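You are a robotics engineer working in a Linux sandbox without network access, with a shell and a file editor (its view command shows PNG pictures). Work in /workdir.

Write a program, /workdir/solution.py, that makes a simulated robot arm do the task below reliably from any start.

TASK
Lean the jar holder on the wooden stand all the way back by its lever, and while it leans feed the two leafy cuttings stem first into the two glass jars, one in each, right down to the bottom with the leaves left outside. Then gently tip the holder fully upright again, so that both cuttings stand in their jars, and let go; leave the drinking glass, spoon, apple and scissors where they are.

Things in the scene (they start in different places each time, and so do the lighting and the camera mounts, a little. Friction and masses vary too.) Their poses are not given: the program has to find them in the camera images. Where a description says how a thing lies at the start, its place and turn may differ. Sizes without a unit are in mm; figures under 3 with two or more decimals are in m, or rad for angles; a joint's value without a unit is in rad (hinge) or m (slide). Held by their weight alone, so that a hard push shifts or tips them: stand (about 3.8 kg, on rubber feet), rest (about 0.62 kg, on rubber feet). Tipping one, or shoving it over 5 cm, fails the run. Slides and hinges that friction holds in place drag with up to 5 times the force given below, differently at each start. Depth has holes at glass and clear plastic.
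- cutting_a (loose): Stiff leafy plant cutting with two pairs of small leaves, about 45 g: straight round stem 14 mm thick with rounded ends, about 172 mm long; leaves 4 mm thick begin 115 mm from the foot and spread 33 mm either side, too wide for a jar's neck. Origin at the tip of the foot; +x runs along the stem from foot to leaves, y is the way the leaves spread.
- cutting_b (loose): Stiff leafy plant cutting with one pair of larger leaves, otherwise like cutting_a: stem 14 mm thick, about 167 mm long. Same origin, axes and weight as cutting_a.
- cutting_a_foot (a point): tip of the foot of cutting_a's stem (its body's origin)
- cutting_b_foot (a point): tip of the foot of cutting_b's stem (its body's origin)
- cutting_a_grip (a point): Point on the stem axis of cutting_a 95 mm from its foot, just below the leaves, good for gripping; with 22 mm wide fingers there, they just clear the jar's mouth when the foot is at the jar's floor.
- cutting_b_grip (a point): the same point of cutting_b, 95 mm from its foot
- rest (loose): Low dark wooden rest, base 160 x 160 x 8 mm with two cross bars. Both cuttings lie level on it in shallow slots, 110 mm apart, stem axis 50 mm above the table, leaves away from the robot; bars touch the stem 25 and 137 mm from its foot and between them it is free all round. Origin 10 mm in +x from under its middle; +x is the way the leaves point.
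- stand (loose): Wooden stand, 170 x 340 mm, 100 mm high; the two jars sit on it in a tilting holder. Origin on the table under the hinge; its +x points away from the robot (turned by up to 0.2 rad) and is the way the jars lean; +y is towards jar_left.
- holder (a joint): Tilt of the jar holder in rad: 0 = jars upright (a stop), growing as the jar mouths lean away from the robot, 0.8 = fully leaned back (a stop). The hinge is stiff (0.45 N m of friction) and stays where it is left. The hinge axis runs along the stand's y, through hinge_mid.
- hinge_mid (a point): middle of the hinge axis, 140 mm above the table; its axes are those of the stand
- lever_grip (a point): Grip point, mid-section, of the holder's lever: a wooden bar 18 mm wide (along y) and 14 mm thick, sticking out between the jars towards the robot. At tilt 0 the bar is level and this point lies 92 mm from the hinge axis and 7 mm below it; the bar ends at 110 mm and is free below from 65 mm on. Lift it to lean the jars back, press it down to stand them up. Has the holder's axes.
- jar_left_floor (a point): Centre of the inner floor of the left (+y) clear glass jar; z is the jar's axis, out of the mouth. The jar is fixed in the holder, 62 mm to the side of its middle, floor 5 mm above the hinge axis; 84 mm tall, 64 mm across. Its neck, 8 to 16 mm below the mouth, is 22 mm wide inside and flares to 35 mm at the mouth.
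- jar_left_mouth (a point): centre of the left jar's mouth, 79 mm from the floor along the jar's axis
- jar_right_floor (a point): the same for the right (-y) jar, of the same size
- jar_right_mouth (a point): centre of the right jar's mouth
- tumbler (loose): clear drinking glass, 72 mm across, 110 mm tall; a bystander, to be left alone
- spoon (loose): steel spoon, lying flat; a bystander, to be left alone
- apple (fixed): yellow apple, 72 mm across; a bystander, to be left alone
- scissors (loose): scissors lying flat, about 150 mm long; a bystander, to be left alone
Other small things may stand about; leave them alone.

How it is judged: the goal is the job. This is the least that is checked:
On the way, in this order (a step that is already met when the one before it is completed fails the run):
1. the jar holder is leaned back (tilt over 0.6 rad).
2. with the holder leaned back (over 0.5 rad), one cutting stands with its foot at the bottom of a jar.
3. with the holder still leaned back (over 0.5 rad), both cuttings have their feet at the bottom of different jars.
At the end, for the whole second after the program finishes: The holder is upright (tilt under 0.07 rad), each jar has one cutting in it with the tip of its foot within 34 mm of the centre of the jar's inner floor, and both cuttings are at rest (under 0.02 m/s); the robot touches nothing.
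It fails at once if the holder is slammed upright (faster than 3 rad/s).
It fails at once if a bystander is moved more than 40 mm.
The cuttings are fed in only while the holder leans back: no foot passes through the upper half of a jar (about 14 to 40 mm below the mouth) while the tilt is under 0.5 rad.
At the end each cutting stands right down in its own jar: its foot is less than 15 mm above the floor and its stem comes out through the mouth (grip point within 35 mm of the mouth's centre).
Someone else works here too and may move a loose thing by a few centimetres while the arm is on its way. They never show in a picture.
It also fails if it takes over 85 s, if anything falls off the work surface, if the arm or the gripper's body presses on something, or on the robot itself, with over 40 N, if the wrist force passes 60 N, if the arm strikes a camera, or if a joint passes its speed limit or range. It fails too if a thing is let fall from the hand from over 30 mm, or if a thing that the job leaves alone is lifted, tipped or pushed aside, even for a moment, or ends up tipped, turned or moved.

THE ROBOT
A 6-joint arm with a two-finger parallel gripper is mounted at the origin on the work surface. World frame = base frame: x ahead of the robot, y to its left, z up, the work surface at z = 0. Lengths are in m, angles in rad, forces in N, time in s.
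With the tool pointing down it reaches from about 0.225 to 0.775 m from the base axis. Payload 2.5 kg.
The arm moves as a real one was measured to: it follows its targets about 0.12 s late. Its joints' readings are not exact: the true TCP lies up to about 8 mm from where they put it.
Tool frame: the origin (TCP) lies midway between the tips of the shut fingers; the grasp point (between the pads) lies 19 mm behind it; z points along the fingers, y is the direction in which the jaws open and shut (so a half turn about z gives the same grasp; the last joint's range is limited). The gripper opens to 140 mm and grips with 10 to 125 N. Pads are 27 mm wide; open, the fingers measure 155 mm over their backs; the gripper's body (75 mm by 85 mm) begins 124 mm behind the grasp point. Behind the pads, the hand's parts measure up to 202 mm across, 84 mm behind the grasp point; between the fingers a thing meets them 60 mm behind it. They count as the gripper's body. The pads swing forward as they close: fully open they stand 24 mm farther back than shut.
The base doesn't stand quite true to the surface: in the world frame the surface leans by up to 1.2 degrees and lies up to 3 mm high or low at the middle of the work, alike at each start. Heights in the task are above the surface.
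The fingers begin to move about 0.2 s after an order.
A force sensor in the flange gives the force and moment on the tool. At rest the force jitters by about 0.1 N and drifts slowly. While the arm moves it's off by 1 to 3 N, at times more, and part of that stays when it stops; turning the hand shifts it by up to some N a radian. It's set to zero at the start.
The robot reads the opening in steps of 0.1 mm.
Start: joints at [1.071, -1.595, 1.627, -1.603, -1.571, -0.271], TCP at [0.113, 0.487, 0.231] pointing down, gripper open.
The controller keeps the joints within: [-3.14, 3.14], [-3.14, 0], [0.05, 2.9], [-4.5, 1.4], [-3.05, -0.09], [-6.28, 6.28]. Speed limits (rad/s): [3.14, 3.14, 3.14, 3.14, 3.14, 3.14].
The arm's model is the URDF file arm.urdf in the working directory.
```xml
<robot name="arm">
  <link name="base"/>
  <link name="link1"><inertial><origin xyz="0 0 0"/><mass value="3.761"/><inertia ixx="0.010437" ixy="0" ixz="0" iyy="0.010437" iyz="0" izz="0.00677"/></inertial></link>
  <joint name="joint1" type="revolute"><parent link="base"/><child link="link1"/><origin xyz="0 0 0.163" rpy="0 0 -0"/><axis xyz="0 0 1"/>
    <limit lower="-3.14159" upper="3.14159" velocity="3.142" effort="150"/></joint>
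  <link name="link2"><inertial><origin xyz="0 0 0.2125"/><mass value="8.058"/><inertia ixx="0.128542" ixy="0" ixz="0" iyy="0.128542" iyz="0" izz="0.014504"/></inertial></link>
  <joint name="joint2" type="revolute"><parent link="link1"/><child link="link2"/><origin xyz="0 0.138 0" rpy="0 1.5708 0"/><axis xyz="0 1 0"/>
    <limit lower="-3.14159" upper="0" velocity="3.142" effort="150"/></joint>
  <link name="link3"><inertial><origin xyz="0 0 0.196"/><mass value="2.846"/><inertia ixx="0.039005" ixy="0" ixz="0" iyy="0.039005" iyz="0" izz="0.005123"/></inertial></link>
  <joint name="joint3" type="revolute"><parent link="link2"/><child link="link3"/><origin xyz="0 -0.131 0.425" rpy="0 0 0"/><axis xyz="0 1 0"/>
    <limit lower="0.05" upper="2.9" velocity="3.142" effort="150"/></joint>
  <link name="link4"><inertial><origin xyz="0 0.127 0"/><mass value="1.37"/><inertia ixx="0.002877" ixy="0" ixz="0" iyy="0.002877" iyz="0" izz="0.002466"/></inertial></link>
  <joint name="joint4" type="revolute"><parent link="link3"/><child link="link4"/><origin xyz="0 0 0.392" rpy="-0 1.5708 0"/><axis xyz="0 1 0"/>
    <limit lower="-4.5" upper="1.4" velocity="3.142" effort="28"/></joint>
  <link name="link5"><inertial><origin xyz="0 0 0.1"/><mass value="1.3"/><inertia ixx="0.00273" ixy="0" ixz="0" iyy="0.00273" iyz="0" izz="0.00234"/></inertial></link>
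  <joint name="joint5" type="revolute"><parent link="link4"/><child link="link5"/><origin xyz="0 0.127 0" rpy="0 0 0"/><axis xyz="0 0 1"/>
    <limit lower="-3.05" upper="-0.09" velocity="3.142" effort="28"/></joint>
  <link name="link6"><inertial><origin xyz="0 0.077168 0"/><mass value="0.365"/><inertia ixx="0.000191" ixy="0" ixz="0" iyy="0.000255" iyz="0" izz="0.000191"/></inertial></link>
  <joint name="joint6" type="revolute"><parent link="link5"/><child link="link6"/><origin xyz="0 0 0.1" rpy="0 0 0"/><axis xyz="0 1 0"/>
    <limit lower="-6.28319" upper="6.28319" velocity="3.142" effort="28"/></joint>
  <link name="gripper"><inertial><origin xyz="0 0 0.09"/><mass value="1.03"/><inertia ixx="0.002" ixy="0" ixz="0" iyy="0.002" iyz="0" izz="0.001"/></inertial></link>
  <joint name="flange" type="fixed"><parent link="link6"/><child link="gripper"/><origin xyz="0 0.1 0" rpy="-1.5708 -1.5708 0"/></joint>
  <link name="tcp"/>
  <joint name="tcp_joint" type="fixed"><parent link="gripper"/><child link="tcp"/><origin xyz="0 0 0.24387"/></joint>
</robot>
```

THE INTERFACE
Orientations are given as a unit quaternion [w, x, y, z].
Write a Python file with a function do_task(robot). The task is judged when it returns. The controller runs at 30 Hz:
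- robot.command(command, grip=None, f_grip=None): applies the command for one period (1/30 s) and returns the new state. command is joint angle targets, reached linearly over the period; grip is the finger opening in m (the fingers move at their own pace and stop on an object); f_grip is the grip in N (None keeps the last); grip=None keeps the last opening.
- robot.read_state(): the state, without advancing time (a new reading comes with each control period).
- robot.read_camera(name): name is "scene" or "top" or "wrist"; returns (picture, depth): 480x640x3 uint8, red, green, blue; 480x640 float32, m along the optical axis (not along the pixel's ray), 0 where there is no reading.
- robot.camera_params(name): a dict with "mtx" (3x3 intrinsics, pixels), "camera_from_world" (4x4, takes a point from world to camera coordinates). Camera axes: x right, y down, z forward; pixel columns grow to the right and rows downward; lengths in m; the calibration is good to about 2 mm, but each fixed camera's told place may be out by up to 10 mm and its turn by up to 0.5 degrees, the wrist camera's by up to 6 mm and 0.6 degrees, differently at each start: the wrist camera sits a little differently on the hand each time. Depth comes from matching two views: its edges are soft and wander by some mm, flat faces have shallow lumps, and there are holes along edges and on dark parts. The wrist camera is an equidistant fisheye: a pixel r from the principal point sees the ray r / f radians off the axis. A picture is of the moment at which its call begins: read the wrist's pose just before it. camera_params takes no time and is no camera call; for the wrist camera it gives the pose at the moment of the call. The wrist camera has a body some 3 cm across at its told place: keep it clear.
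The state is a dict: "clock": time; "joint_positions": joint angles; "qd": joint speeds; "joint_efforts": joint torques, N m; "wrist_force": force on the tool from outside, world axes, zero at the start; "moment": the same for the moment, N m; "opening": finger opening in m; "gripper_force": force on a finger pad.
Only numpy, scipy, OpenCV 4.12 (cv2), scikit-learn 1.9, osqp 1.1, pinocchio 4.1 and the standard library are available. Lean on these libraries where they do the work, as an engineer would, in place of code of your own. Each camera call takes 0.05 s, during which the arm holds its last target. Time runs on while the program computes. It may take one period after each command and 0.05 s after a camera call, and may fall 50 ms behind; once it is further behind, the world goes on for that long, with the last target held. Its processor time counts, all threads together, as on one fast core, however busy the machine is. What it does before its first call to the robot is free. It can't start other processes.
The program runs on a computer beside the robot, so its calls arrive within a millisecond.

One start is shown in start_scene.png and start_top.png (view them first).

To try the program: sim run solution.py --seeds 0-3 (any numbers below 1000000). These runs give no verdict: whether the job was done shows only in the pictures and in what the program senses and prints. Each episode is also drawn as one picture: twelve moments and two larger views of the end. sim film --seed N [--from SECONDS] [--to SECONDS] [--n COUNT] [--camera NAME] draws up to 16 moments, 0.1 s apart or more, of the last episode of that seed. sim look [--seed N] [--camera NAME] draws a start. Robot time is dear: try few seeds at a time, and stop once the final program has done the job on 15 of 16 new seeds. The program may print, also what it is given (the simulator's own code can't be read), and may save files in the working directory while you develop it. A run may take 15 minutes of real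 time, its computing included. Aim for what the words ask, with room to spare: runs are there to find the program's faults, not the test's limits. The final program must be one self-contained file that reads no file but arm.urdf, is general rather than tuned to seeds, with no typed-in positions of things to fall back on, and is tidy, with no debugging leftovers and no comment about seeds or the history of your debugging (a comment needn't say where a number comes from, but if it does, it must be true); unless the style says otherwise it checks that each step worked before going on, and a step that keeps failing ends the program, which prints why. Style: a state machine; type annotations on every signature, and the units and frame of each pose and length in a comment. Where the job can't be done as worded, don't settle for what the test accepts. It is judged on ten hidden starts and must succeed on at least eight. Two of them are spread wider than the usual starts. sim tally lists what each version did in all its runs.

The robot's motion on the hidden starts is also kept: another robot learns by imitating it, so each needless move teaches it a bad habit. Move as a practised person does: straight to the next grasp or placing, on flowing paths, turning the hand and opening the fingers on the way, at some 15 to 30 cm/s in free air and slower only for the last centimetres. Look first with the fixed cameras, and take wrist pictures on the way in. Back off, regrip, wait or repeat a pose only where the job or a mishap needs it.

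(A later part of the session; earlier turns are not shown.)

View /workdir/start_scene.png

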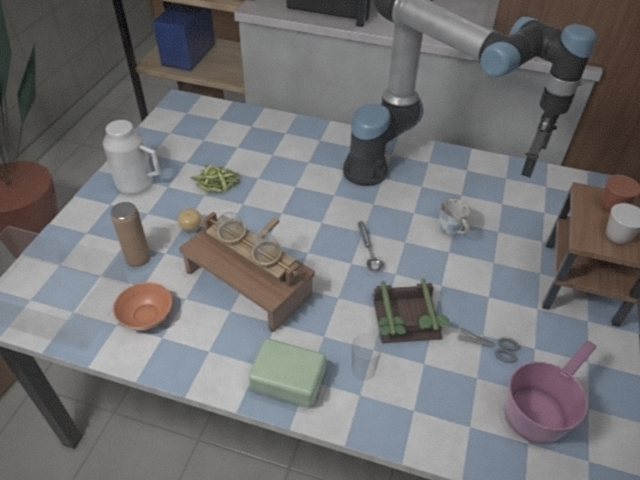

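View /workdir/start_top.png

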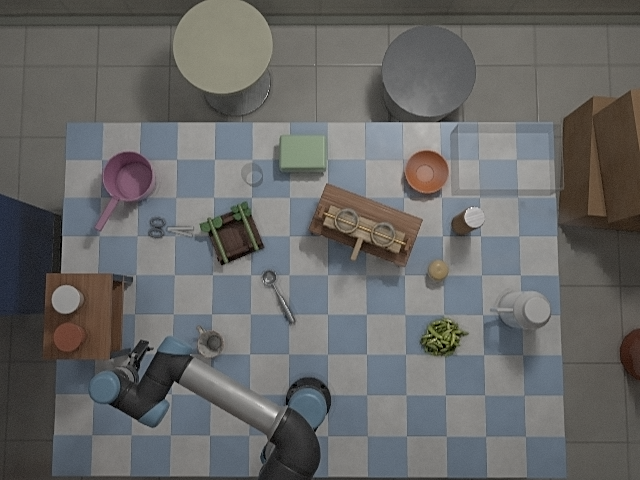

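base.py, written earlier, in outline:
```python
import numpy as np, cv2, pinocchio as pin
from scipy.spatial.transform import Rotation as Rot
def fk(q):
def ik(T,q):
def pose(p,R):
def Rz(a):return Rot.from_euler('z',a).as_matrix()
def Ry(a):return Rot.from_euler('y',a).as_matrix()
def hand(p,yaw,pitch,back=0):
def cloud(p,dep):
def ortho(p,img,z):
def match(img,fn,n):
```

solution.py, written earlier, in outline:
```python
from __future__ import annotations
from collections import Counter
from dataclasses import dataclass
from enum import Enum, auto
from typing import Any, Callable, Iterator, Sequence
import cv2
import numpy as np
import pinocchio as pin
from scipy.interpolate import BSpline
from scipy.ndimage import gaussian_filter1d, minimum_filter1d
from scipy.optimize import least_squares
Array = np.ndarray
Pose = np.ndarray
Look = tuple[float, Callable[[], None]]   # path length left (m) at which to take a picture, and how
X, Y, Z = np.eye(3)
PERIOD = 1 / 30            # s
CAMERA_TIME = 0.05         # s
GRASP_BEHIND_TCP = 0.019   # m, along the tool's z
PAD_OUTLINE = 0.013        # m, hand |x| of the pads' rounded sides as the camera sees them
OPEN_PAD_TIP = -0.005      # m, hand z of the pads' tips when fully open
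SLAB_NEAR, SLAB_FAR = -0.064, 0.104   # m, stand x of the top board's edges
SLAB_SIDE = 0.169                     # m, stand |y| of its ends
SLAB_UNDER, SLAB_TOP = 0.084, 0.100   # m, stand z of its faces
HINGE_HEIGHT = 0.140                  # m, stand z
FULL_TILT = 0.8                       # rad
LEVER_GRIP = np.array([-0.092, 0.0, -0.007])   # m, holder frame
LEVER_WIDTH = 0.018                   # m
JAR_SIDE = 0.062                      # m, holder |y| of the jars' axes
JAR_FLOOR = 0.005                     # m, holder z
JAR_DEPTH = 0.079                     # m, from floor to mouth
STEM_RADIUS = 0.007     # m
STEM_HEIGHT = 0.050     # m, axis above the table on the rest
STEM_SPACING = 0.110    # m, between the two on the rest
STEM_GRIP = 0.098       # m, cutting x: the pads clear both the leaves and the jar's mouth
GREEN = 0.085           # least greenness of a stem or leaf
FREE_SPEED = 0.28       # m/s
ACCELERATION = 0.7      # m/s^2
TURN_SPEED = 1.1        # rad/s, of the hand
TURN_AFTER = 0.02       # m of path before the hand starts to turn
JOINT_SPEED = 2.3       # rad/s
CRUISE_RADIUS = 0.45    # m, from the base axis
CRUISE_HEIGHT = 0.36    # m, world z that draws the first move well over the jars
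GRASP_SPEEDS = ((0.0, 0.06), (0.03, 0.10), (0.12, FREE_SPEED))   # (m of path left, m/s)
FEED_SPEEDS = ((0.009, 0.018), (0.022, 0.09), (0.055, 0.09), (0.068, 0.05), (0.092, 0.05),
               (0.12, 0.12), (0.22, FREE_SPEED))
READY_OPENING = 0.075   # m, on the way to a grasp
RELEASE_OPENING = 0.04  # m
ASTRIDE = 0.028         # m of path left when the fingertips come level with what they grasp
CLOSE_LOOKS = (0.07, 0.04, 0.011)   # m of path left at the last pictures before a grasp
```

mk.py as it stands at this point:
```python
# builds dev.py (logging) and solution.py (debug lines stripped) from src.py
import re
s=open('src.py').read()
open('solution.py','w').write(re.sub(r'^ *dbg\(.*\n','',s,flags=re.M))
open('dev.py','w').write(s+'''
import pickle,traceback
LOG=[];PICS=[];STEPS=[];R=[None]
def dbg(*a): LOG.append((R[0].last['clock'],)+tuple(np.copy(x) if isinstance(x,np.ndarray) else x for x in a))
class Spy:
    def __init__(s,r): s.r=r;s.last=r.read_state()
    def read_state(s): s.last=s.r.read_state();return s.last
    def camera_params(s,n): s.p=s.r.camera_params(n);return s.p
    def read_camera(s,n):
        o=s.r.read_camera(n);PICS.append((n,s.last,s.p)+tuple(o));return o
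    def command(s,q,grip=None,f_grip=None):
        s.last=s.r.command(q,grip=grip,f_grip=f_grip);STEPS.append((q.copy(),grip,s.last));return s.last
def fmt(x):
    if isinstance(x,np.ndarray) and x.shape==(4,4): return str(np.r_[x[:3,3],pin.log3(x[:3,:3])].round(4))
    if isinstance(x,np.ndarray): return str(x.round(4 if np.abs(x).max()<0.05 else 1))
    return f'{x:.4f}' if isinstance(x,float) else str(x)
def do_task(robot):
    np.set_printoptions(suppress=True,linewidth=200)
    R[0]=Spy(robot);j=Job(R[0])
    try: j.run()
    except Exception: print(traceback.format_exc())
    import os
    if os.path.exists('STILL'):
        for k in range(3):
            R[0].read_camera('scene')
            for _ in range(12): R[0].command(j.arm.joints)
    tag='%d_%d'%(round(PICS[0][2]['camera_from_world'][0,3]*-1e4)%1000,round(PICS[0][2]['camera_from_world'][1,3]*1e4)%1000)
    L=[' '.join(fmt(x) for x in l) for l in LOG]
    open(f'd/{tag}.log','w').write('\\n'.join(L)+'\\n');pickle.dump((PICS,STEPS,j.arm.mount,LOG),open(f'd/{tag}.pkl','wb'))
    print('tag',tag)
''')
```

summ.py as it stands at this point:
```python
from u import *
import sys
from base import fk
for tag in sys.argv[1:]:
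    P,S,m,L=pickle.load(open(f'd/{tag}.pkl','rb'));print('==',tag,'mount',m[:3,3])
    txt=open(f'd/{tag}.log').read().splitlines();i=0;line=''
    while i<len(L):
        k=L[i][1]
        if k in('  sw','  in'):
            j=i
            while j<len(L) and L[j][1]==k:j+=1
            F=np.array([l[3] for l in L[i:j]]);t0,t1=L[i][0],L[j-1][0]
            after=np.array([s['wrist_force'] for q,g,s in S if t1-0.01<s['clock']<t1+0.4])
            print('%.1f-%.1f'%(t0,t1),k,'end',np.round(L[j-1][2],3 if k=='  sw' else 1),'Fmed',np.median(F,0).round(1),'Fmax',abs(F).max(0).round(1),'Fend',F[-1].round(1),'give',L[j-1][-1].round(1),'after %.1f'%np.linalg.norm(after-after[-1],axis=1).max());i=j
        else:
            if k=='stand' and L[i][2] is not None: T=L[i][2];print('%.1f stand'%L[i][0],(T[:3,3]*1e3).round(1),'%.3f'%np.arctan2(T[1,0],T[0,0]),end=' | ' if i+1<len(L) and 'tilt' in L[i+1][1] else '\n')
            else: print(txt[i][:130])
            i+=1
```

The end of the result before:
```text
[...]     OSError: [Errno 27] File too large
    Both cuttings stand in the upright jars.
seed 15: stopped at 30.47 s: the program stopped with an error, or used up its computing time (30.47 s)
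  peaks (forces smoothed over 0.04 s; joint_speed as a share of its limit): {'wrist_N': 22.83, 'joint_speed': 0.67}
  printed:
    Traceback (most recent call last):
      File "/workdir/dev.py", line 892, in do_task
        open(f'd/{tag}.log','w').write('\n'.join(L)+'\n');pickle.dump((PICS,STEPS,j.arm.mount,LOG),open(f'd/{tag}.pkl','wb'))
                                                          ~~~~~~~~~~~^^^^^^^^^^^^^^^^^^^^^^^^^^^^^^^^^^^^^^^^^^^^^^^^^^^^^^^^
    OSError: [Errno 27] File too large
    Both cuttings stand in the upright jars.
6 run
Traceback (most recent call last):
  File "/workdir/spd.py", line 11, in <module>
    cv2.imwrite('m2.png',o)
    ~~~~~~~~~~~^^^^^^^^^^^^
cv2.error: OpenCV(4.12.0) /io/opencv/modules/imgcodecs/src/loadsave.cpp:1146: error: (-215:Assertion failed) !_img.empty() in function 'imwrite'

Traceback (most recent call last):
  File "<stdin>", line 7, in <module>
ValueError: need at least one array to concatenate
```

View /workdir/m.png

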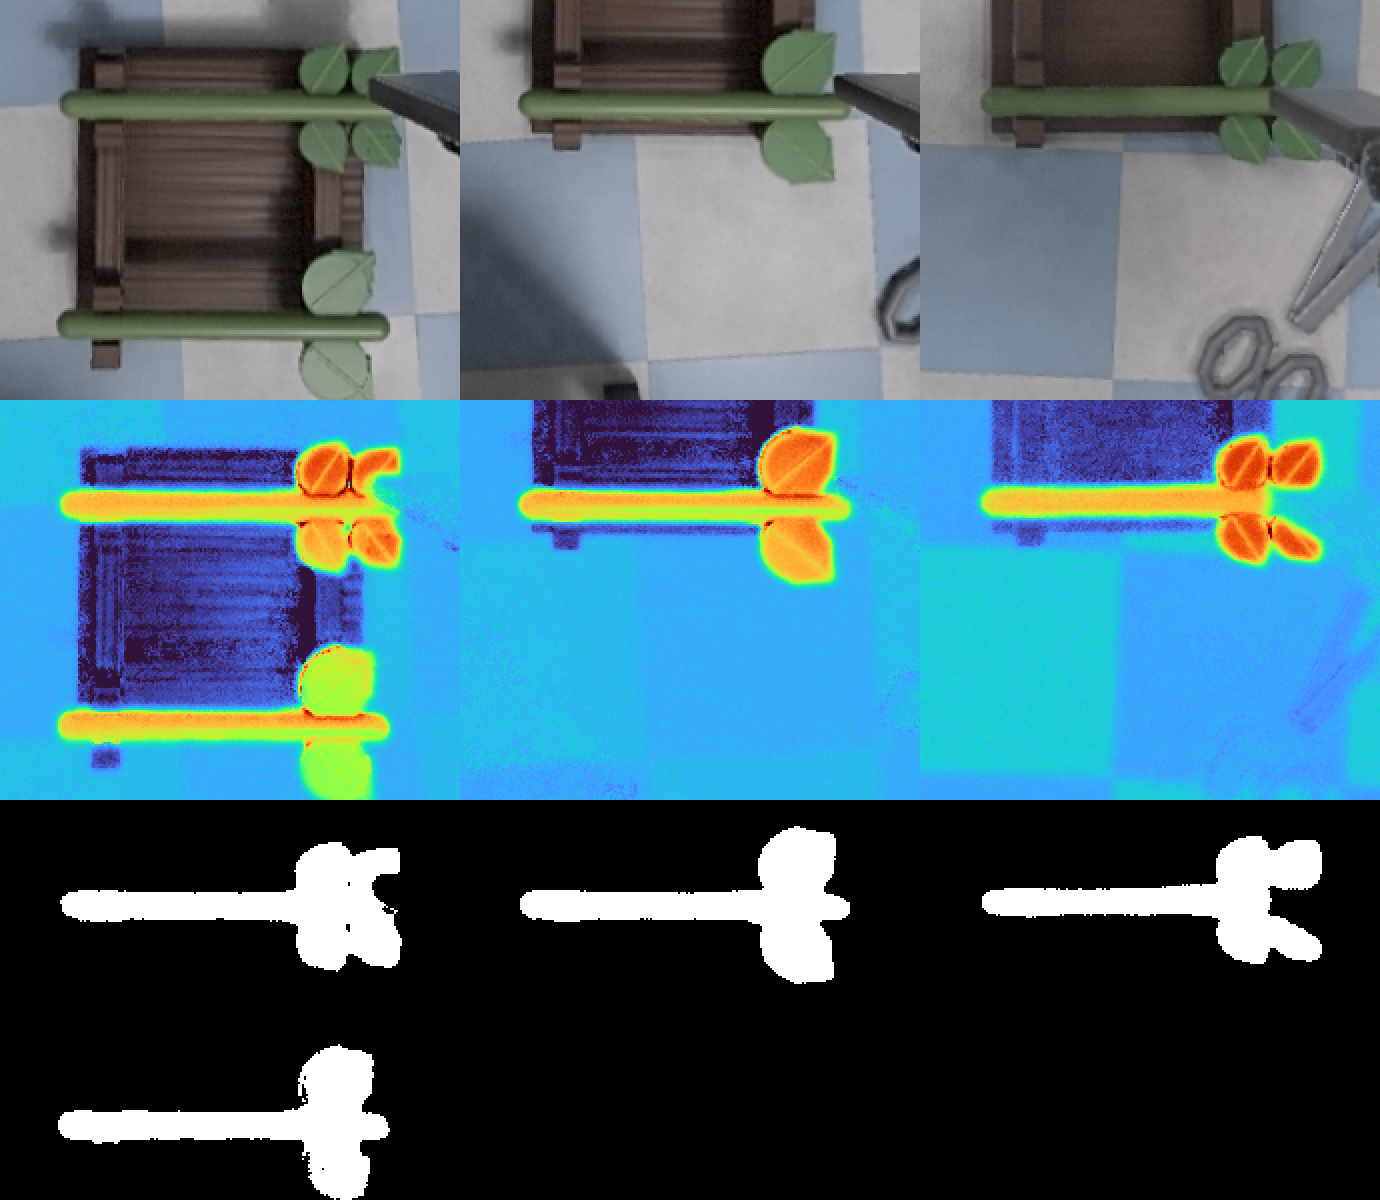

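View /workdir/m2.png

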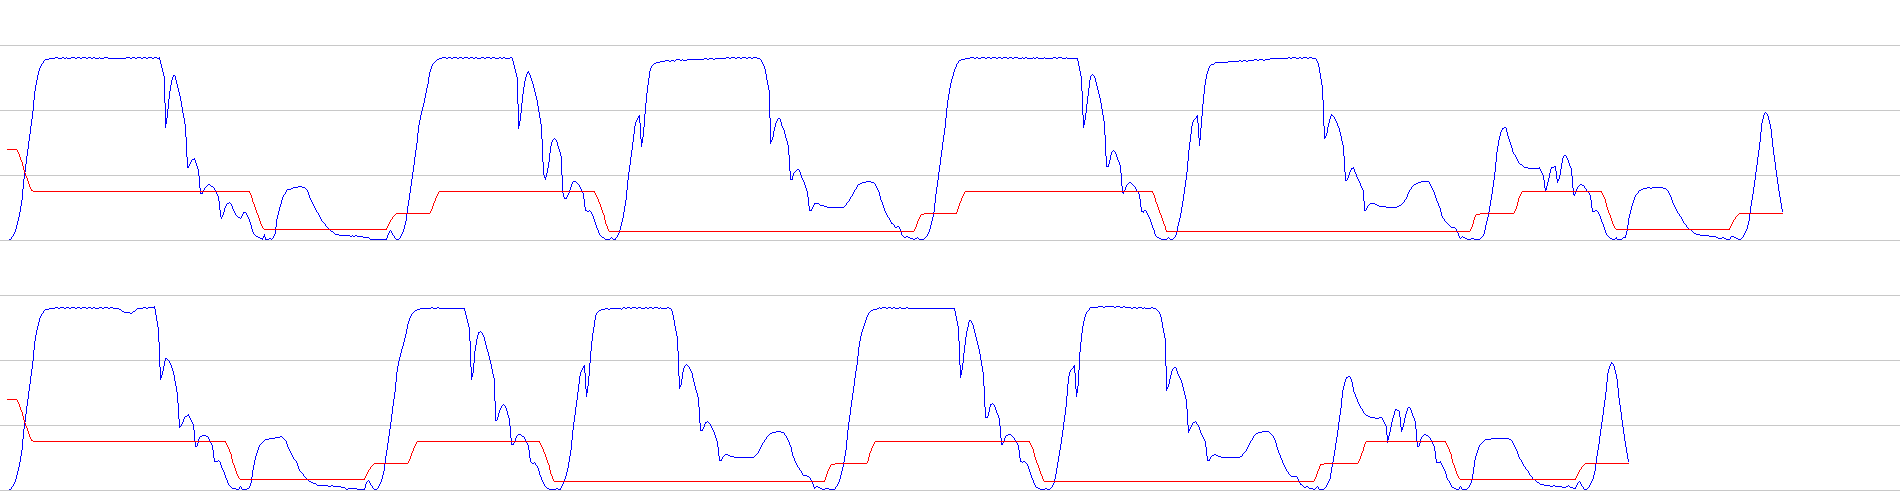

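```bash
cd /workdir; for f in $(ls -t d/*.log | head -6); do echo $f; grep -E "None|cutting$|closed" $f | cut -c1-80; awk '$2!=p && (p=="sw"||p=="in"){print l2; print l} {p=$2;l2=l;l=$0}' $f; grep -c held $f; done; wc -l solution.py
python3 - <<'E'
s=open('mk.py').read()
s=s.replace("PICS.append((n,s.last,s.p)+tuple(o))","PICS.append((n,s.last,s.p,o[0],o[1]))").replace("pickle.dump((PICS,STEPS,j.arm.mount,LOG),open(f'd/{tag}.pkl','wb'))","pickle.dump((STEPS,j.arm.mount,LOG),open(f'd/{tag}.a','wb'));pickle.dump(PICS[:18],open(f'd/{tag}.b','wb'));pickle.dump(PICS[18:36],open(f'd/{tag}.c','wb'))")
open('mk.py','w').write(s)
open('join.py','w').write('''import pickle,glob,os
for f in glob.glob('d/*.a'):
    b=f[:-1];L=lambda e:pickle.load(open(b+e,'rb'));pickle.dump((L('b')+L('c'),*L('a')),open(b+'pkl','wb'));[os.remove(b+e) for e in 'abc']
''')
E
sed -n '/^# ---.* the job/,$p' solution.py
```

```text
d/963_600.log
3.2167 stand None
3.4000 stand None
4.4000 closed 0.0159 [-0.      0.0008  0.    ] [-1.7  3.9  3.2]
9.9500 closed 0.0124 [0. 0. 0.] [-0.2 -0.8  3. ]
18.8833 closed 0.0124 [0. 0. 0.] [-1.1 -0.4  1.9]
26.2833 closed 0.0159 [-0.      0.0002  0.    ] [-1.2  4.4  3.3]
6.0667   sw 0.8223 [-5.3 -3.1 -5.8] [-1.2  0.6 -0.4] [-0.1 -0.1  0.1]
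6.1000   sw 0.8246 [-4.9 -3.5 -6.8] [-1.1  0.7 -0.4] [-0.1 -0.1  0.1]
14.5500   in [ 0.1 -0.   1.9] [ 0.  -0.1  0.2] [0. 0. 0.]
14.5833   in [ 0.1 -0.   1.4] [0.4 0.3 4. ] [0. 0. 0.]
23.4833   in [ 0.1 -0.   1.2] [ 0.8 -0.3  2.8] [0. 0. 0.]
23.5167   in [ 0.  -0.1  0.9] [0.3 0.1 5.3] [0. 0. 0.]
27.8500   sw -0.0098 [-0.1  3.3  4.6] [1.  0.1 0.4] [-0.4  2.   0.3]
27.8833   sw -0.0132 [-8.3  6.  16. ] [2.  1.1 0.9] [-0.4  2.   0.3]
2
d/941_656.log
4.5667 closed 0.0160 [-0.      0.0002  0.    ] [-4.9  4.   8.3]
10.3500 closed 0.0124 [0. 0. 0.] [-0.6 -1.3  3. ]
19.6833 closed 0.0124 [0. 0. 0.] [-0.4  0.5  2.8]
22.1333 stand None
27.1833 closed 0.0160 [0. 0. 0.] [-1.7  1.4  3.1]
6.2333   sw 0.8291 [-5.4 -2.6 -7.8] [-0.6  1.4 -0.3] [-0.9 -0.1  0.7]
6.2667   sw 0.8301 [-5.9 -2.  -8.1] [-0.6  1.3 -0.3] [-0.9 -0.1  0.7]
15.1167   in [-0.1  0.   1.9] [-0.  -0.1  1.2] [0. 0. 0.]
15.1500   in [-0.   0.   1.5] [ 0.2 -0.1  4.4] [0. 0. 0.]
24.3833   in [-0.  -0.1  2.1] [-0.7  0.5  0.4] [0. 0. 0.]
24.4167   in [-0.  -0.1  1.7] [-0.4  0.2  4.7] [0. 0. 0.]
28.6833   sw -0.0047 [8.6 4.  8.4] [ 1.1 -3.1  0.5] [ 1.1  1.2 -0.1]
28.7167   sw -0.0083 [ 2.5  9.1 21.5] [ 2.6 -2.7  1.3] [ 1.1  1.4 -0.1]
2
d/944_165.log
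3.1167 stand None
3.3333 stand None
4.2000 closed 0.0159 [0.0001 0.0002 0.    ] [-2.3  6.6  6.6]
9.5500 closed 0.0124 [0. 0. 0.] [-0.9  0.9  2.4]
18.8167 closed 0.0124 [0. 0. 0.] [0.5 0.6 2.5]
26.4500 closed 0.0159 [0.0001 0.0002 0.    ] [2.1 4.3 1.8]
5.8667   sw 0.8267 [-6.9  1.5  0. ] [ 0.4  1.4 -0.4] [-0.5  0.7  0.5]
5.9000   sw 0.8281 [-7.2  1.5  0.1] [ 0.4  1.5 -0.4] [-0.5  0.7  0.5]
14.3833   in [ 0.1 -0.   0.8] [ 0.3 -0.7  0.8] [0. 0. 0.]
14.4167   in [ 0.  -0.   0.5] [-0.1 -0.3  3.7] [0. 0. 0.]
23.6500   in [-0.1 -0.   0.9] [-0.6  0.6 -0.5] [0. 0. 0.]
23.6833   in [-0.1 -0.   0.5] [-0.4 -0.2  3. ] [0. 0. 0.]
28.0833   sw -0.0152 [1.9 0.8 3.2] [0.2 0.  0.2] [0.1 0.6 0.1]
28.1167   sw -0.0181 [-5.7  1.9 11. ] [0.4 1.1 0.2] [0.1 0.6 0.1]
2
d/608_470.log
2.9667 tilt None
4.5667 closed 0.0160 [0. 0. 0.] [-4.6  2.2  5.3]
10.0500 closed 0.0126 [0. 0. 0.] [-1.3 -0.8  2.5]
19.3500 closed 0.0126 [0. 0. 0.] [0.3 0.9 2.8]
26.9833 closed 0.0160 [0. 0. 0.] [-1.   0.7  2.4]
6.2000   sw 0.8298 [-6.4 -3.3 -9.7] [-0.9  1.7 -0.3] [-1.3 -0.   0.8]
6.2333   sw 0.8308 [-6.5 -2.9 -9.6] [-0.9  1.7 -0.3] [-1.3 -0.   0.8]
14.8833   in [0.  0.  1.8] [ 0.8 -0.6  0.3] [0. 0. 0.]
14.9167   in [0.  0.  1.3] [ 0.7 -0.4  3.4] [0. 0. 0.]
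24.2167   in [0.  0.1 0.7] [0.5 0.3 1.8] [0. 0. 0.]
24.2500   in [-0.   0.1  0.5] [-0.2  0.7  4.7] [0. 0. 0.]
28.4167   sw 0.0043 [13.7  4.2  5.5] [ 1.3 -3.3  0.5] [ 1.8  1.  -0.1]
28.4500   sw -0.0002 [ 7.5  5.5 14.5] [ 1.9 -2.7  0.8] [ 1.8  1.  -0.1]
2
d/841_552.log
4.4000 closed 0.0160 [-0.  0.  0.] [-5.1  1.4  5.1]
9.7833 closed 0.0124 [0. 0. 0.] [ 0.8 -0.3  3.5]
18.3167 closed 0.0124 [0. 0. 0.] [-0.6  0.4  1.7]
25.4500 closed 0.0160 [0. 0. 0.] [0.9 1.3 3.7]
6.2000   sw 0.8297 [-6.1 -1.4 -6.8] [-0.8  2.  -0.8] [-1.3 -0.3  0.9]
6.2333   sw 0.8306 [-6.2 -1.7 -6.4] [-0.8  2.  -0.8] [-1.3 -0.3  0.9]
14.2500   in [-0.2  0.1  1.1] [ 0.5 -0.8  2. ] [0. 0. 0.]
14.2833   in [-0.3  0.1  0.8] [-0.1 -0.3  4.9] [0. 0. 0.]
22.6500   in [-0.1  0.   1.4] [ 0.7 -0.8  2.6] [0. 0. 0.]
22.6833   in [-0.1 -0.   1.2] [ 0.9 -0.2  5.3] [0. 0. 0.]
26.9833   sw -0.0084 [11.6  3.6  5.9] [ 0.7 -3.1  0.4] [ 1.3  0.6 -0.1]
27.0167   sw -0.0120 [ 6.4  5.8 14.5] [ 1.4 -2.7  0.7] [ 1.3  0.7 -0.1]
2
d/983_412.log
2.6667 tilt None
4.3000 closed 0.0160 [0. 0. 0.] [-4.1  1.2  4.5]
9.1500 closed 0.0124 [0. 0. 0.] [-1.3  0.4  3.4]
17.3500 closed 0.0124 [0. 0. 0.] [0.1 0.  2.6]
24.4167 closed 0.0160 [0. 0. 0.] [-0.9 -0.1  3.6]
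5.8667   sw 0.8286 [-6.8 -3.7 -7.4] [-1.   1.9 -0.3] [-1.  -0.3  0.7]
5.9000   sw 0.8300 [-5.9 -3.4 -9.5] [-1.   1.8 -0.3] [-1.  -0.3  0.7]
13.5500   in [-0.1  0.1  0.9] [-0.7  0.6  0.7] [0. 0. 0.]
13.5833   in [-0.1  0.1  0.6] [-0.3  0.7  4.3] [0. 0. 0.]
21.6167   in [-0.1 -0.   0.7] [ 0.8 -1.3 -0.4] [0. 0. 0.]
21.6500   in [-0.1 -0.   0.2] [ 0.4 -0.7  3.2] [0. 0. 0.]
25.9167   sw -0.0042 [11.1  4.2  5.7] [ 1.2 -2.6  0.5] [1.2 1.1 0. ]
25.9500   sw -0.0080 [-1.8  7.8 20.5] [ 2.4 -0.8  1.1] [1.2 1.2 0. ]
2
856 solution.py
# ---------------------------------------------------------------- the job

class State(Enum):
    SURVEY = auto()
    TAKE_LEVER = auto()
    SWING_LEVER = auto()
    PICK_CUTTING = auto()
    FEED_CUTTING = auto()
    WITHDRAW = auto()
    DONE = auto()
    FAILED = auto()


def hand_down(frame: Pose, point: Array, lean: float = 0.0) -> Pose:
    """Hand at `point` (m, in `frame`), camera on the -x side, pointing down and `lean` (rad) toward +x."""
    return frame @ pose(point, (np.pi - lean) * Y)


class Job:
    """The state machine: each state does one step, checks it and names the next state."""

    def __init__(self, robot: Any) -> None:
        self.arm = Arm(robot)
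        self.stand = np.eye(4)
        self.tilt = 0.0                    # rad
        self.cuttings: list[Pose] = []     # those still on the rest, next one first
        self.held = np.eye(4)              # the cutting being carried, hand frame
        self.jars = [-1, 1]                # sides (stand y) still empty; the far jar comes first
        self.exit: list[Array] = []        # m, points that lead the hand clear of where it last worked

    def run(self) -> None:
        steps = {State.SURVEY: self.survey, State.TAKE_LEVER: self.take_lever,
                 State.SWING_LEVER: self.swing_lever, State.PICK_CUTTING: self.pick_cutting,
                 State.FEED_CUTTING: self.feed_cutting, State.WITHDRAW: self.withdraw}
        state, failures = State.SURVEY, Counter()
        while state in steps:
            try:
                state = steps[state]()
            except StepFailed as failure:
                print(f"{state.name} failed: {failure}.")
                failures[state] += 1
                state = (failure.resume or state) if failures[state] < ATTEMPTS else State.FAILED
        print("Both cuttings stand in the upright jars." if state is State.DONE else "Stopped with the job unfinished.")

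    def survey(self) -> State:
        arm = self.arm
        top = arm.view("top")
        table = find_table(top)
        self.stand, self.cuttings = spot_stand(top, table), spot_cuttings(top, table)
        arm.mount = np.eye(4)
        view = arm.view("wrist")
        arm.mount = calibrate_wrist(view, arm.hand, arm.state["opening"])
        # The hand swings round the robot's base rather than cutting across close to it.
        lever = apply(self.stand, LEVER_GRIP)
        between = unit(unit(lever * [1, 1, 0]) + unit(arm.target[:3, 3] * [1, 1, 0]))
        self.exit = [CRUISE_RADIUS * between + CRUISE_HEIGHT * Z]
        return State.TAKE_LEVER

    def update_stand(self, view: View) -> bool:
        """Update the stand's pose from a wrist picture; returns whether it showed the stand."""
        stand = locate_stand(view, self.stand)
        if stand is not None:
            self.stand = stand
        return stand is not None

    def look_at_lever(self) -> bool:
        """Update the stand and the holder's tilt from a wrist picture; returns whether it showed both."""
        view = self.arm.view("wrist")
        located = self.update_stand(view)
        tilt = measure_tilt(view, self.stand)
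        if tilt is not None:
            self.tilt = tilt
        return located and tilt is not None

    def grasp(self, name: str, path: Path, goal: Callable[[], Pose], observe: Callable[[], bool],
              first_look: float, width: float, squeeze: float) -> None:
        """Follow `path` and grip a thing `width` (m) thick with `squeeze` (N).

        From `first_look` (m) before the end, `observe` takes pictures and the path is re-aimed at `goal`.
        """
        arm, seen, closing = self.arm, False, False

        def look() -> None:
            nonlocal seen
            seen = observe() or seen
            path.aim(goal())

        for left in arm.follow(path, ASTRIDE, [(mark, look) for mark in (first_look, *CLOSE_LOOKS)]):
            if left < path.left[0] - 0.05 and not closing:
                arm.fingers(READY_OPENING)
            if left > ASTRIDE + 0.005:
                arm.tare()
            elif not seen:
                raise self.abandon_grasp(f"the wrist camera does not show the {name}")
            elif not closing and np.linalg.norm(arm.force) > BUMP_FORCE:
                raise self.abandon_grasp(f"the hand bumped into the {name}")
            elif left < 0.005 and path.lag < 0.002:
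                closing = True
                arm.fingers(0.0, squeeze)
        for _ in arm.hold(2.0):
            arm.comply(arm.target[:3, 1], 2.0, 0.002)
            if arm.state["gripper_force"] > 0.6 * squeeze:
                break
        if abs(arm.state["opening"] - width) > 0.005:
            raise self.abandon_grasp(f"the fingers stopped at {1000 * arm.state['opening']:.0f} mm, not on the {name}")

    def abandon_grasp(self, reason: str) -> StepFailed:
        self.arm.halt()
        self.let_go()
        return StepFailed(reason)

    def let_go(self, back: float = 0.1, out: float = 0.0) -> None:
        """Open the fingers. The next move first heads `back` (m) along them and `out` (m) along hand -x."""
        arm = self.arm
        arm.fingers(max(RELEASE_OPENING, arm.state["opening"]))
        for _ in arm.hold(1.5):
            if arm.state["opening"] > 0.7 * RELEASE_OPENING:
                break
        else:
            raise StepFailed("the fingers do not open", State.FAILED)
        self.exit = list(apply(arm.target, [(0, 0, -0.04), (-out, 0, -back)]))

    def take_lever(self) -> State:
        # The hand leans away from the jars and leaves: less near the base, more at the end of the arm's reach.
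        lean = float(np.interp(np.linalg.norm(self.stand[:2, 3]), *zip(*LEVER_LEANS)))

        def goal() -> Pose:
            return hand_down(holder_pose(self.stand, self.tilt), LEVER_GRIP, lean)

        lead, first_look = (0.06, 0.15) if self.jars else (0.035, 0.10)
        lead_in = -lead * goal()[:3, 2]
        path = route(self.arm.target, [*self.exit, goal()[:3, 3] + 2.4 * lead_in], goal(), lead_in, GRASP_SPEEDS)
        self.grasp("lever", path, goal, self.look_at_lever, first_look, LEVER_WIDTH, LEVER_SQUEEZE)
        return State.SWING_LEVER

    def swing_lever(self) -> State:
        """Turn the holder to its far stop while jars are empty, and upright once they are filled."""
        arm = self.arm
        stop, sense = (FULL_TILT, 1) if self.jars else (0.0, -1)
        tilts = np.linspace(self.tilt, stop + sense * OVERSWING, 80)
        grip = inverse(holder_pose(self.stand, self.tilt)) @ arm.target   # the hand in the holder frame
        poses = np.array([holder_pose(self.stand, tilt) @ grip for tilt in tilts])
        limits = np.interp(sense * (stop - tilts), (0.0, 0.04, 0.18), (0.009, 0.025, 0.08))
        drag = [0.0]   # N, the hinge's resistance at the grip
        for _ in arm.follow(Path(poses, limits, np.zeros(len(poses)))):
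            holder = arm.hand @ inverse(grip)
            tilt = pin.log3(self.stand[:3, :3].T @ holder[:3, :3])[1]
            arm.comply(holder[:3, 1], 3.0, 0.0007)
            arm.comply(holder[:3, 0], 7.0, 0.0005)
            resistance = -sense * arm.force @ holder[:3, 2]
            at_stop = sense * (stop - tilt) < 0.03 and resistance > np.median(drag[-6:]) + STOP_FORCE
            if at_stop or np.linalg.norm(arm.force) > JAM_FORCE:
                arm.halt()
                break
            drag.append(resistance)
        self.let_go()
        self.tilt = tilt
        self.look_at_lever()
        if abs(self.tilt - stop) > 0.035:
            raise StepFailed(f"the holder stopped at a tilt of {self.tilt:.2f} rad", State.TAKE_LEVER)
        self.tilt = stop
        return State.PICK_CUTTING if self.jars else State.WITHDRAW

    def pick_cutting(self) -> State:
        def goal() -> Pose:
            return hand_down(self.cuttings[0], STEM_GRIP * X)

        arm = self.arm
        path = route(arm.target, [*self.exit, goal()[:3, 3] + 0.2 * Z], goal(), 0.05 * Z, GRASP_SPEEDS)
        self.grasp("cutting", path, goal, self.look_at_cuttings, 0.17, 2 * STEM_RADIUS, STEM_SQUEEZE)
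        self.held = inverse(arm.target) @ self.cuttings.pop(0)
        self.exit = [arm.target[:3, 3] + rise * Z for rise in (0.06, 0.2)]
        return State.FEED_CUTTING

    def look_at_cuttings(self) -> bool:
        """Update the cuttings on the rest from a wrist picture; returns whether it showed the next one."""
        old = self.cuttings[0]
        found = locate_cuttings(self.arm.view("wrist"), old, (0.09, 0.17), 0.085)
        for stem in found:   # they lie level, so only the turn about the vertical is taken over
            stem[:3, :3] = old[:3, :3] @ pin.exp3(pin.log3(old[:3, :3].T @ stem[:3, :3])[2] * Z)
        if len(found) == len(self.cuttings):
            self.cuttings = found
            return True
        near = [stem for stem in found if np.linalg.norm(stem[:3, 3] - old[:3, 3]) < STEM_SPACING / 2]
        if near:
            self.cuttings = [near[0] @ inverse(old) @ cutting for cutting in self.cuttings]
        return bool(near)

    def look_at_held(self) -> None:
        """Update how the cutting sits in the hand from a wrist picture."""
        view = self.arm.view("wrist")
        for stem in locate_cuttings(view, self.arm.hand @ self.held, (0.02, 0.02), 0.07):
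            self.held = inverse(self.arm.hand) @ stem

    def feed_cutting(self) -> State:
        arm, side = self.arm, self.jars[0]

        def seated() -> Pose:
            return jar_pose(self.stand, self.tilt, side) @ pose(-OVERFEED * Z, -np.pi / 2 * Y) @ inverse(self.held)

        goal, axis = seated(), jar_pose(self.stand, self.tilt, side)[:3, 2]
        mouth = JAR_DEPTH + OVERFEED   # m of path left when the foot enters the jar
        lead_in = (mouth + 0.02) * axis
        path = route(arm.target, [*self.exit, goal[:3, 3] + lead_in + 0.08 * axis], goal, lead_in, FEED_SPEEDS)
        seen = False

        def look() -> None:
            nonlocal seen
            seen = self.update_stand(arm.view("wrist")) or seen

        looks = [(path.left[0] - 0.045, self.look_at_held), *((mouth + ahead, look) for ahead in (0.11, 0.055, 0.022))]
        drag = [0.0]   # N, resistance along the jar's axis
        for left in arm.follow(path, mouth + 0.003, looks):
            if arm.state["opening"] < STEM_RADIUS:
                raise StepFailed("the cutting has slipped out of the fingers", State.FAILED)
            path.aim(seated())
            if left > mouth + 0.005:
                arm.tare()
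                continue
            jar = jar_pose(self.stand, self.tilt, side)
            height = (inverse(jar) @ arm.hand @ self.held)[2, 3]
            arm.comply(jar[:3, 0], 2.0, 0.003)
            arm.comply(jar[:3, 1], 2.0, 0.003)
            resistance = arm.force @ jar[:3, 2]
            if height < 0.007 and resistance > np.median(drag[-10:]) + SEAT_FORCE:
                break
            if not seen:
                raise self.abandon_feed("the wrist camera does not show the stand", jar)
            if np.linalg.norm(arm.force) > BUMP_FORCE:
                raise self.abandon_feed(f"the foot stuck {1000 * height:.0f} mm above the jar's floor", jar)
            drag.append(resistance)
        else:
            raise self.abandon_feed("the foot did not meet the jar's floor", jar)
        arm.halt()
        self.jars.pop(0)
        if self.jars:
            self.let_go(back=0.11, out=0.05)
            return State.PICK_CUTTING
        self.let_go(back=0.085, out=0.015)
        return State.TAKE_LEVER

    def abandon_feed(self, reason: str, jar: Pose) -> StepFailed:
        """Draw the stem straight out of the jar whose floor is at `jar`."""
        arm = self.arm
        arm.halt()
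        height = (inverse(jar) @ arm.target @ self.held)[2, 3]
        self.slide((JAR_DEPTH + 0.035 - height) * jar[:3, 2])
        self.exit = []
        return StepFailed(reason)

    def slide(self, shift: Array) -> None:
        """Move the hand in a straight line by `shift` (m)."""
        start = self.arm.target
        for _ in self.arm.follow(route(start, [], pose(shift) @ start, -0.1 * shift, [(0.0, FREE_SPEED)])):
            pass

    def withdraw(self) -> State:
        self.slide(-0.08 * self.arm.target[:3, 2])
        view = self.arm.view("scene")
        if not all(cutting_shows(view, jar_pose(self.stand, self.tilt, side)) for side in (-1, 1)):
            raise StepFailed("the scene camera does not show a cutting in each jar", State.FAILED)
        return State.DONE


def do_task(robot: Any) -> None:
    Job(robot).run()
```

```bash
cd /workdir; cat > salv.py <<'E'
import pickle,sys,numpy as np
def salv(tag):
    u=pickle._Unpickler(open(f'd/{tag}.pkl','rb'))
    try:u.load()
    except Exception: pass
    return [v for v in u.memo.values() if isinstance(v,tuple) and len(v)==5 and isinstance(v[0],str) and v[0] in('wrist','top','scene')]
E
cat > t9.py <<'E'
exec(open('t4.py').read().split('rng=')[0])
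from salv import salv
from base import fk
import solution as S_,re,u as U
to=S_.trace_outline;last=[]
def spy(v,f,e,*a):
    s,r=to(v,f,e,*a);last.append((e,s,r,f));return s,r
S_.trace_outline=spy;outs=[]
for tag in ('963_600','944_165'):
    P=salv(tag);m=calibrate_wrist(V(*P[1][2:]),fk(P[1][1]['joint_positions'])@pose(-.019*Z),.14)
    ls=[l for l in open(f'd/{tag}.log') if 'stand' in l][:5];print(*ls)
    a=np.array([float(x) for x in re.search(r'\[(.*)\]',ls[0]).group(1).split()]);g=pose(a[:3],a[3:])
    for i in (3,4):
        n,s,p,im,dep=P[i];v=V(p,im,dep,c=m);last.clear();print(sh(locate_stand(v,g)))
        for e,s,r,f in last: print([int(s[e[:,2]@o>.5].sum()) for o in (-X,X,-Y,Y)],sh(f))
        o=cv2.resize(im[...,::-1],None,fx=2,fy=2,interpolation=cv2.INTER_CUBIC)
        for u in v.project(apply(f,e[:,0])): cv2.circle(o,tuple(np.int32(u*2+.5).tolist()),1,(0,255,0),-1)
        for u in v.project(v.camera[:3,3]+r): cv2.circle(o,tuple(np.int32(u*2+.5).tolist()),1,(0,0,255),-1)
        d=cv2.resize(U.col(U.cloud(p,dep,True)[...,2],-0.02,0.15,dep>0),None,fx=2,fy=2)
        outs.append(np.hstack([o[380:750,140:1120],d[380:750,140:1120]]))
cv2.imwrite('m.png',np.vstack(outs))
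E
python3 t9.py
```

View /workdir/m.png

```text
2.8667 stand [ 0.5599 -0.1587 -0.0075  0.0212 -0.0046  0.0525]
 3.2167 stand None
 3.4000 stand None
 3.7167 stand [ 0.5579 -0.1567 -0.0076  0.022  -0.0053  0.0428]
 6.4000 stand [ 0.5593 -0.1579 -0.0074  0.017  -0.0039  0.0469]

None
[49, 2, 21, 21] [ 0.5599 -0.1587 -0.0073  0.0225 -0.0055  0.0525]
[49, 2, 22, 22] [ 0.5577 -0.1585 -0.0074  0.0224 -0.0056  0.0463]
[48, 4, 22, 23] [ 0.558  -0.1585 -0.0074  0.0224 -0.0056  0.0468]
None
[50, 0, 21, 22] [ 0.5599 -0.1587 -0.0074  0.0224 -0.0055  0.0525]
[47, 0, 22, 23] [ 0.5577 -0.1567 -0.0074  0.022  -0.0058  0.0457]
[47, 0, 22, 23] [ 0.558  -0.1567 -0.0074  0.022  -0.0058  0.0451]
2.8000 stand [ 0.5369 -0.1887 -0.0105  0.0262  0.007  -0.3827]
 3.1167 stand None
 3.3333 stand None
 3.6500 stand [ 0.5352 -0.1877 -0.0096  0.0276  0.0065 -0.3887]
 6.1667 stand [ 0.5363 -0.1884 -0.0086  0.03    0.0062 -0.3965]

None
[56, 12, 21, 23] [ 0.5369 -0.1887 -0.0095  0.0281  0.0054 -0.3827]
[56, 12, 22, 22] [ 0.5352 -0.1884 -0.0098  0.0275  0.0064 -0.3858]
[53, 12, 22, 21] [ 0.5355 -0.1881 -0.0098  0.0275  0.0064 -0.3877]
None
[58, 12, 19, 22] [ 0.5369 -0.1887 -0.0094  0.028   0.0058 -0.3827]
[55, 12, 21, 21] [ 0.535  -0.1879 -0.0097  0.0278  0.007  -0.3873]
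[53, 11, 21, 21] [ 0.5354 -0.1872 -0.0097  0.0278  0.007  -0.3885]
```

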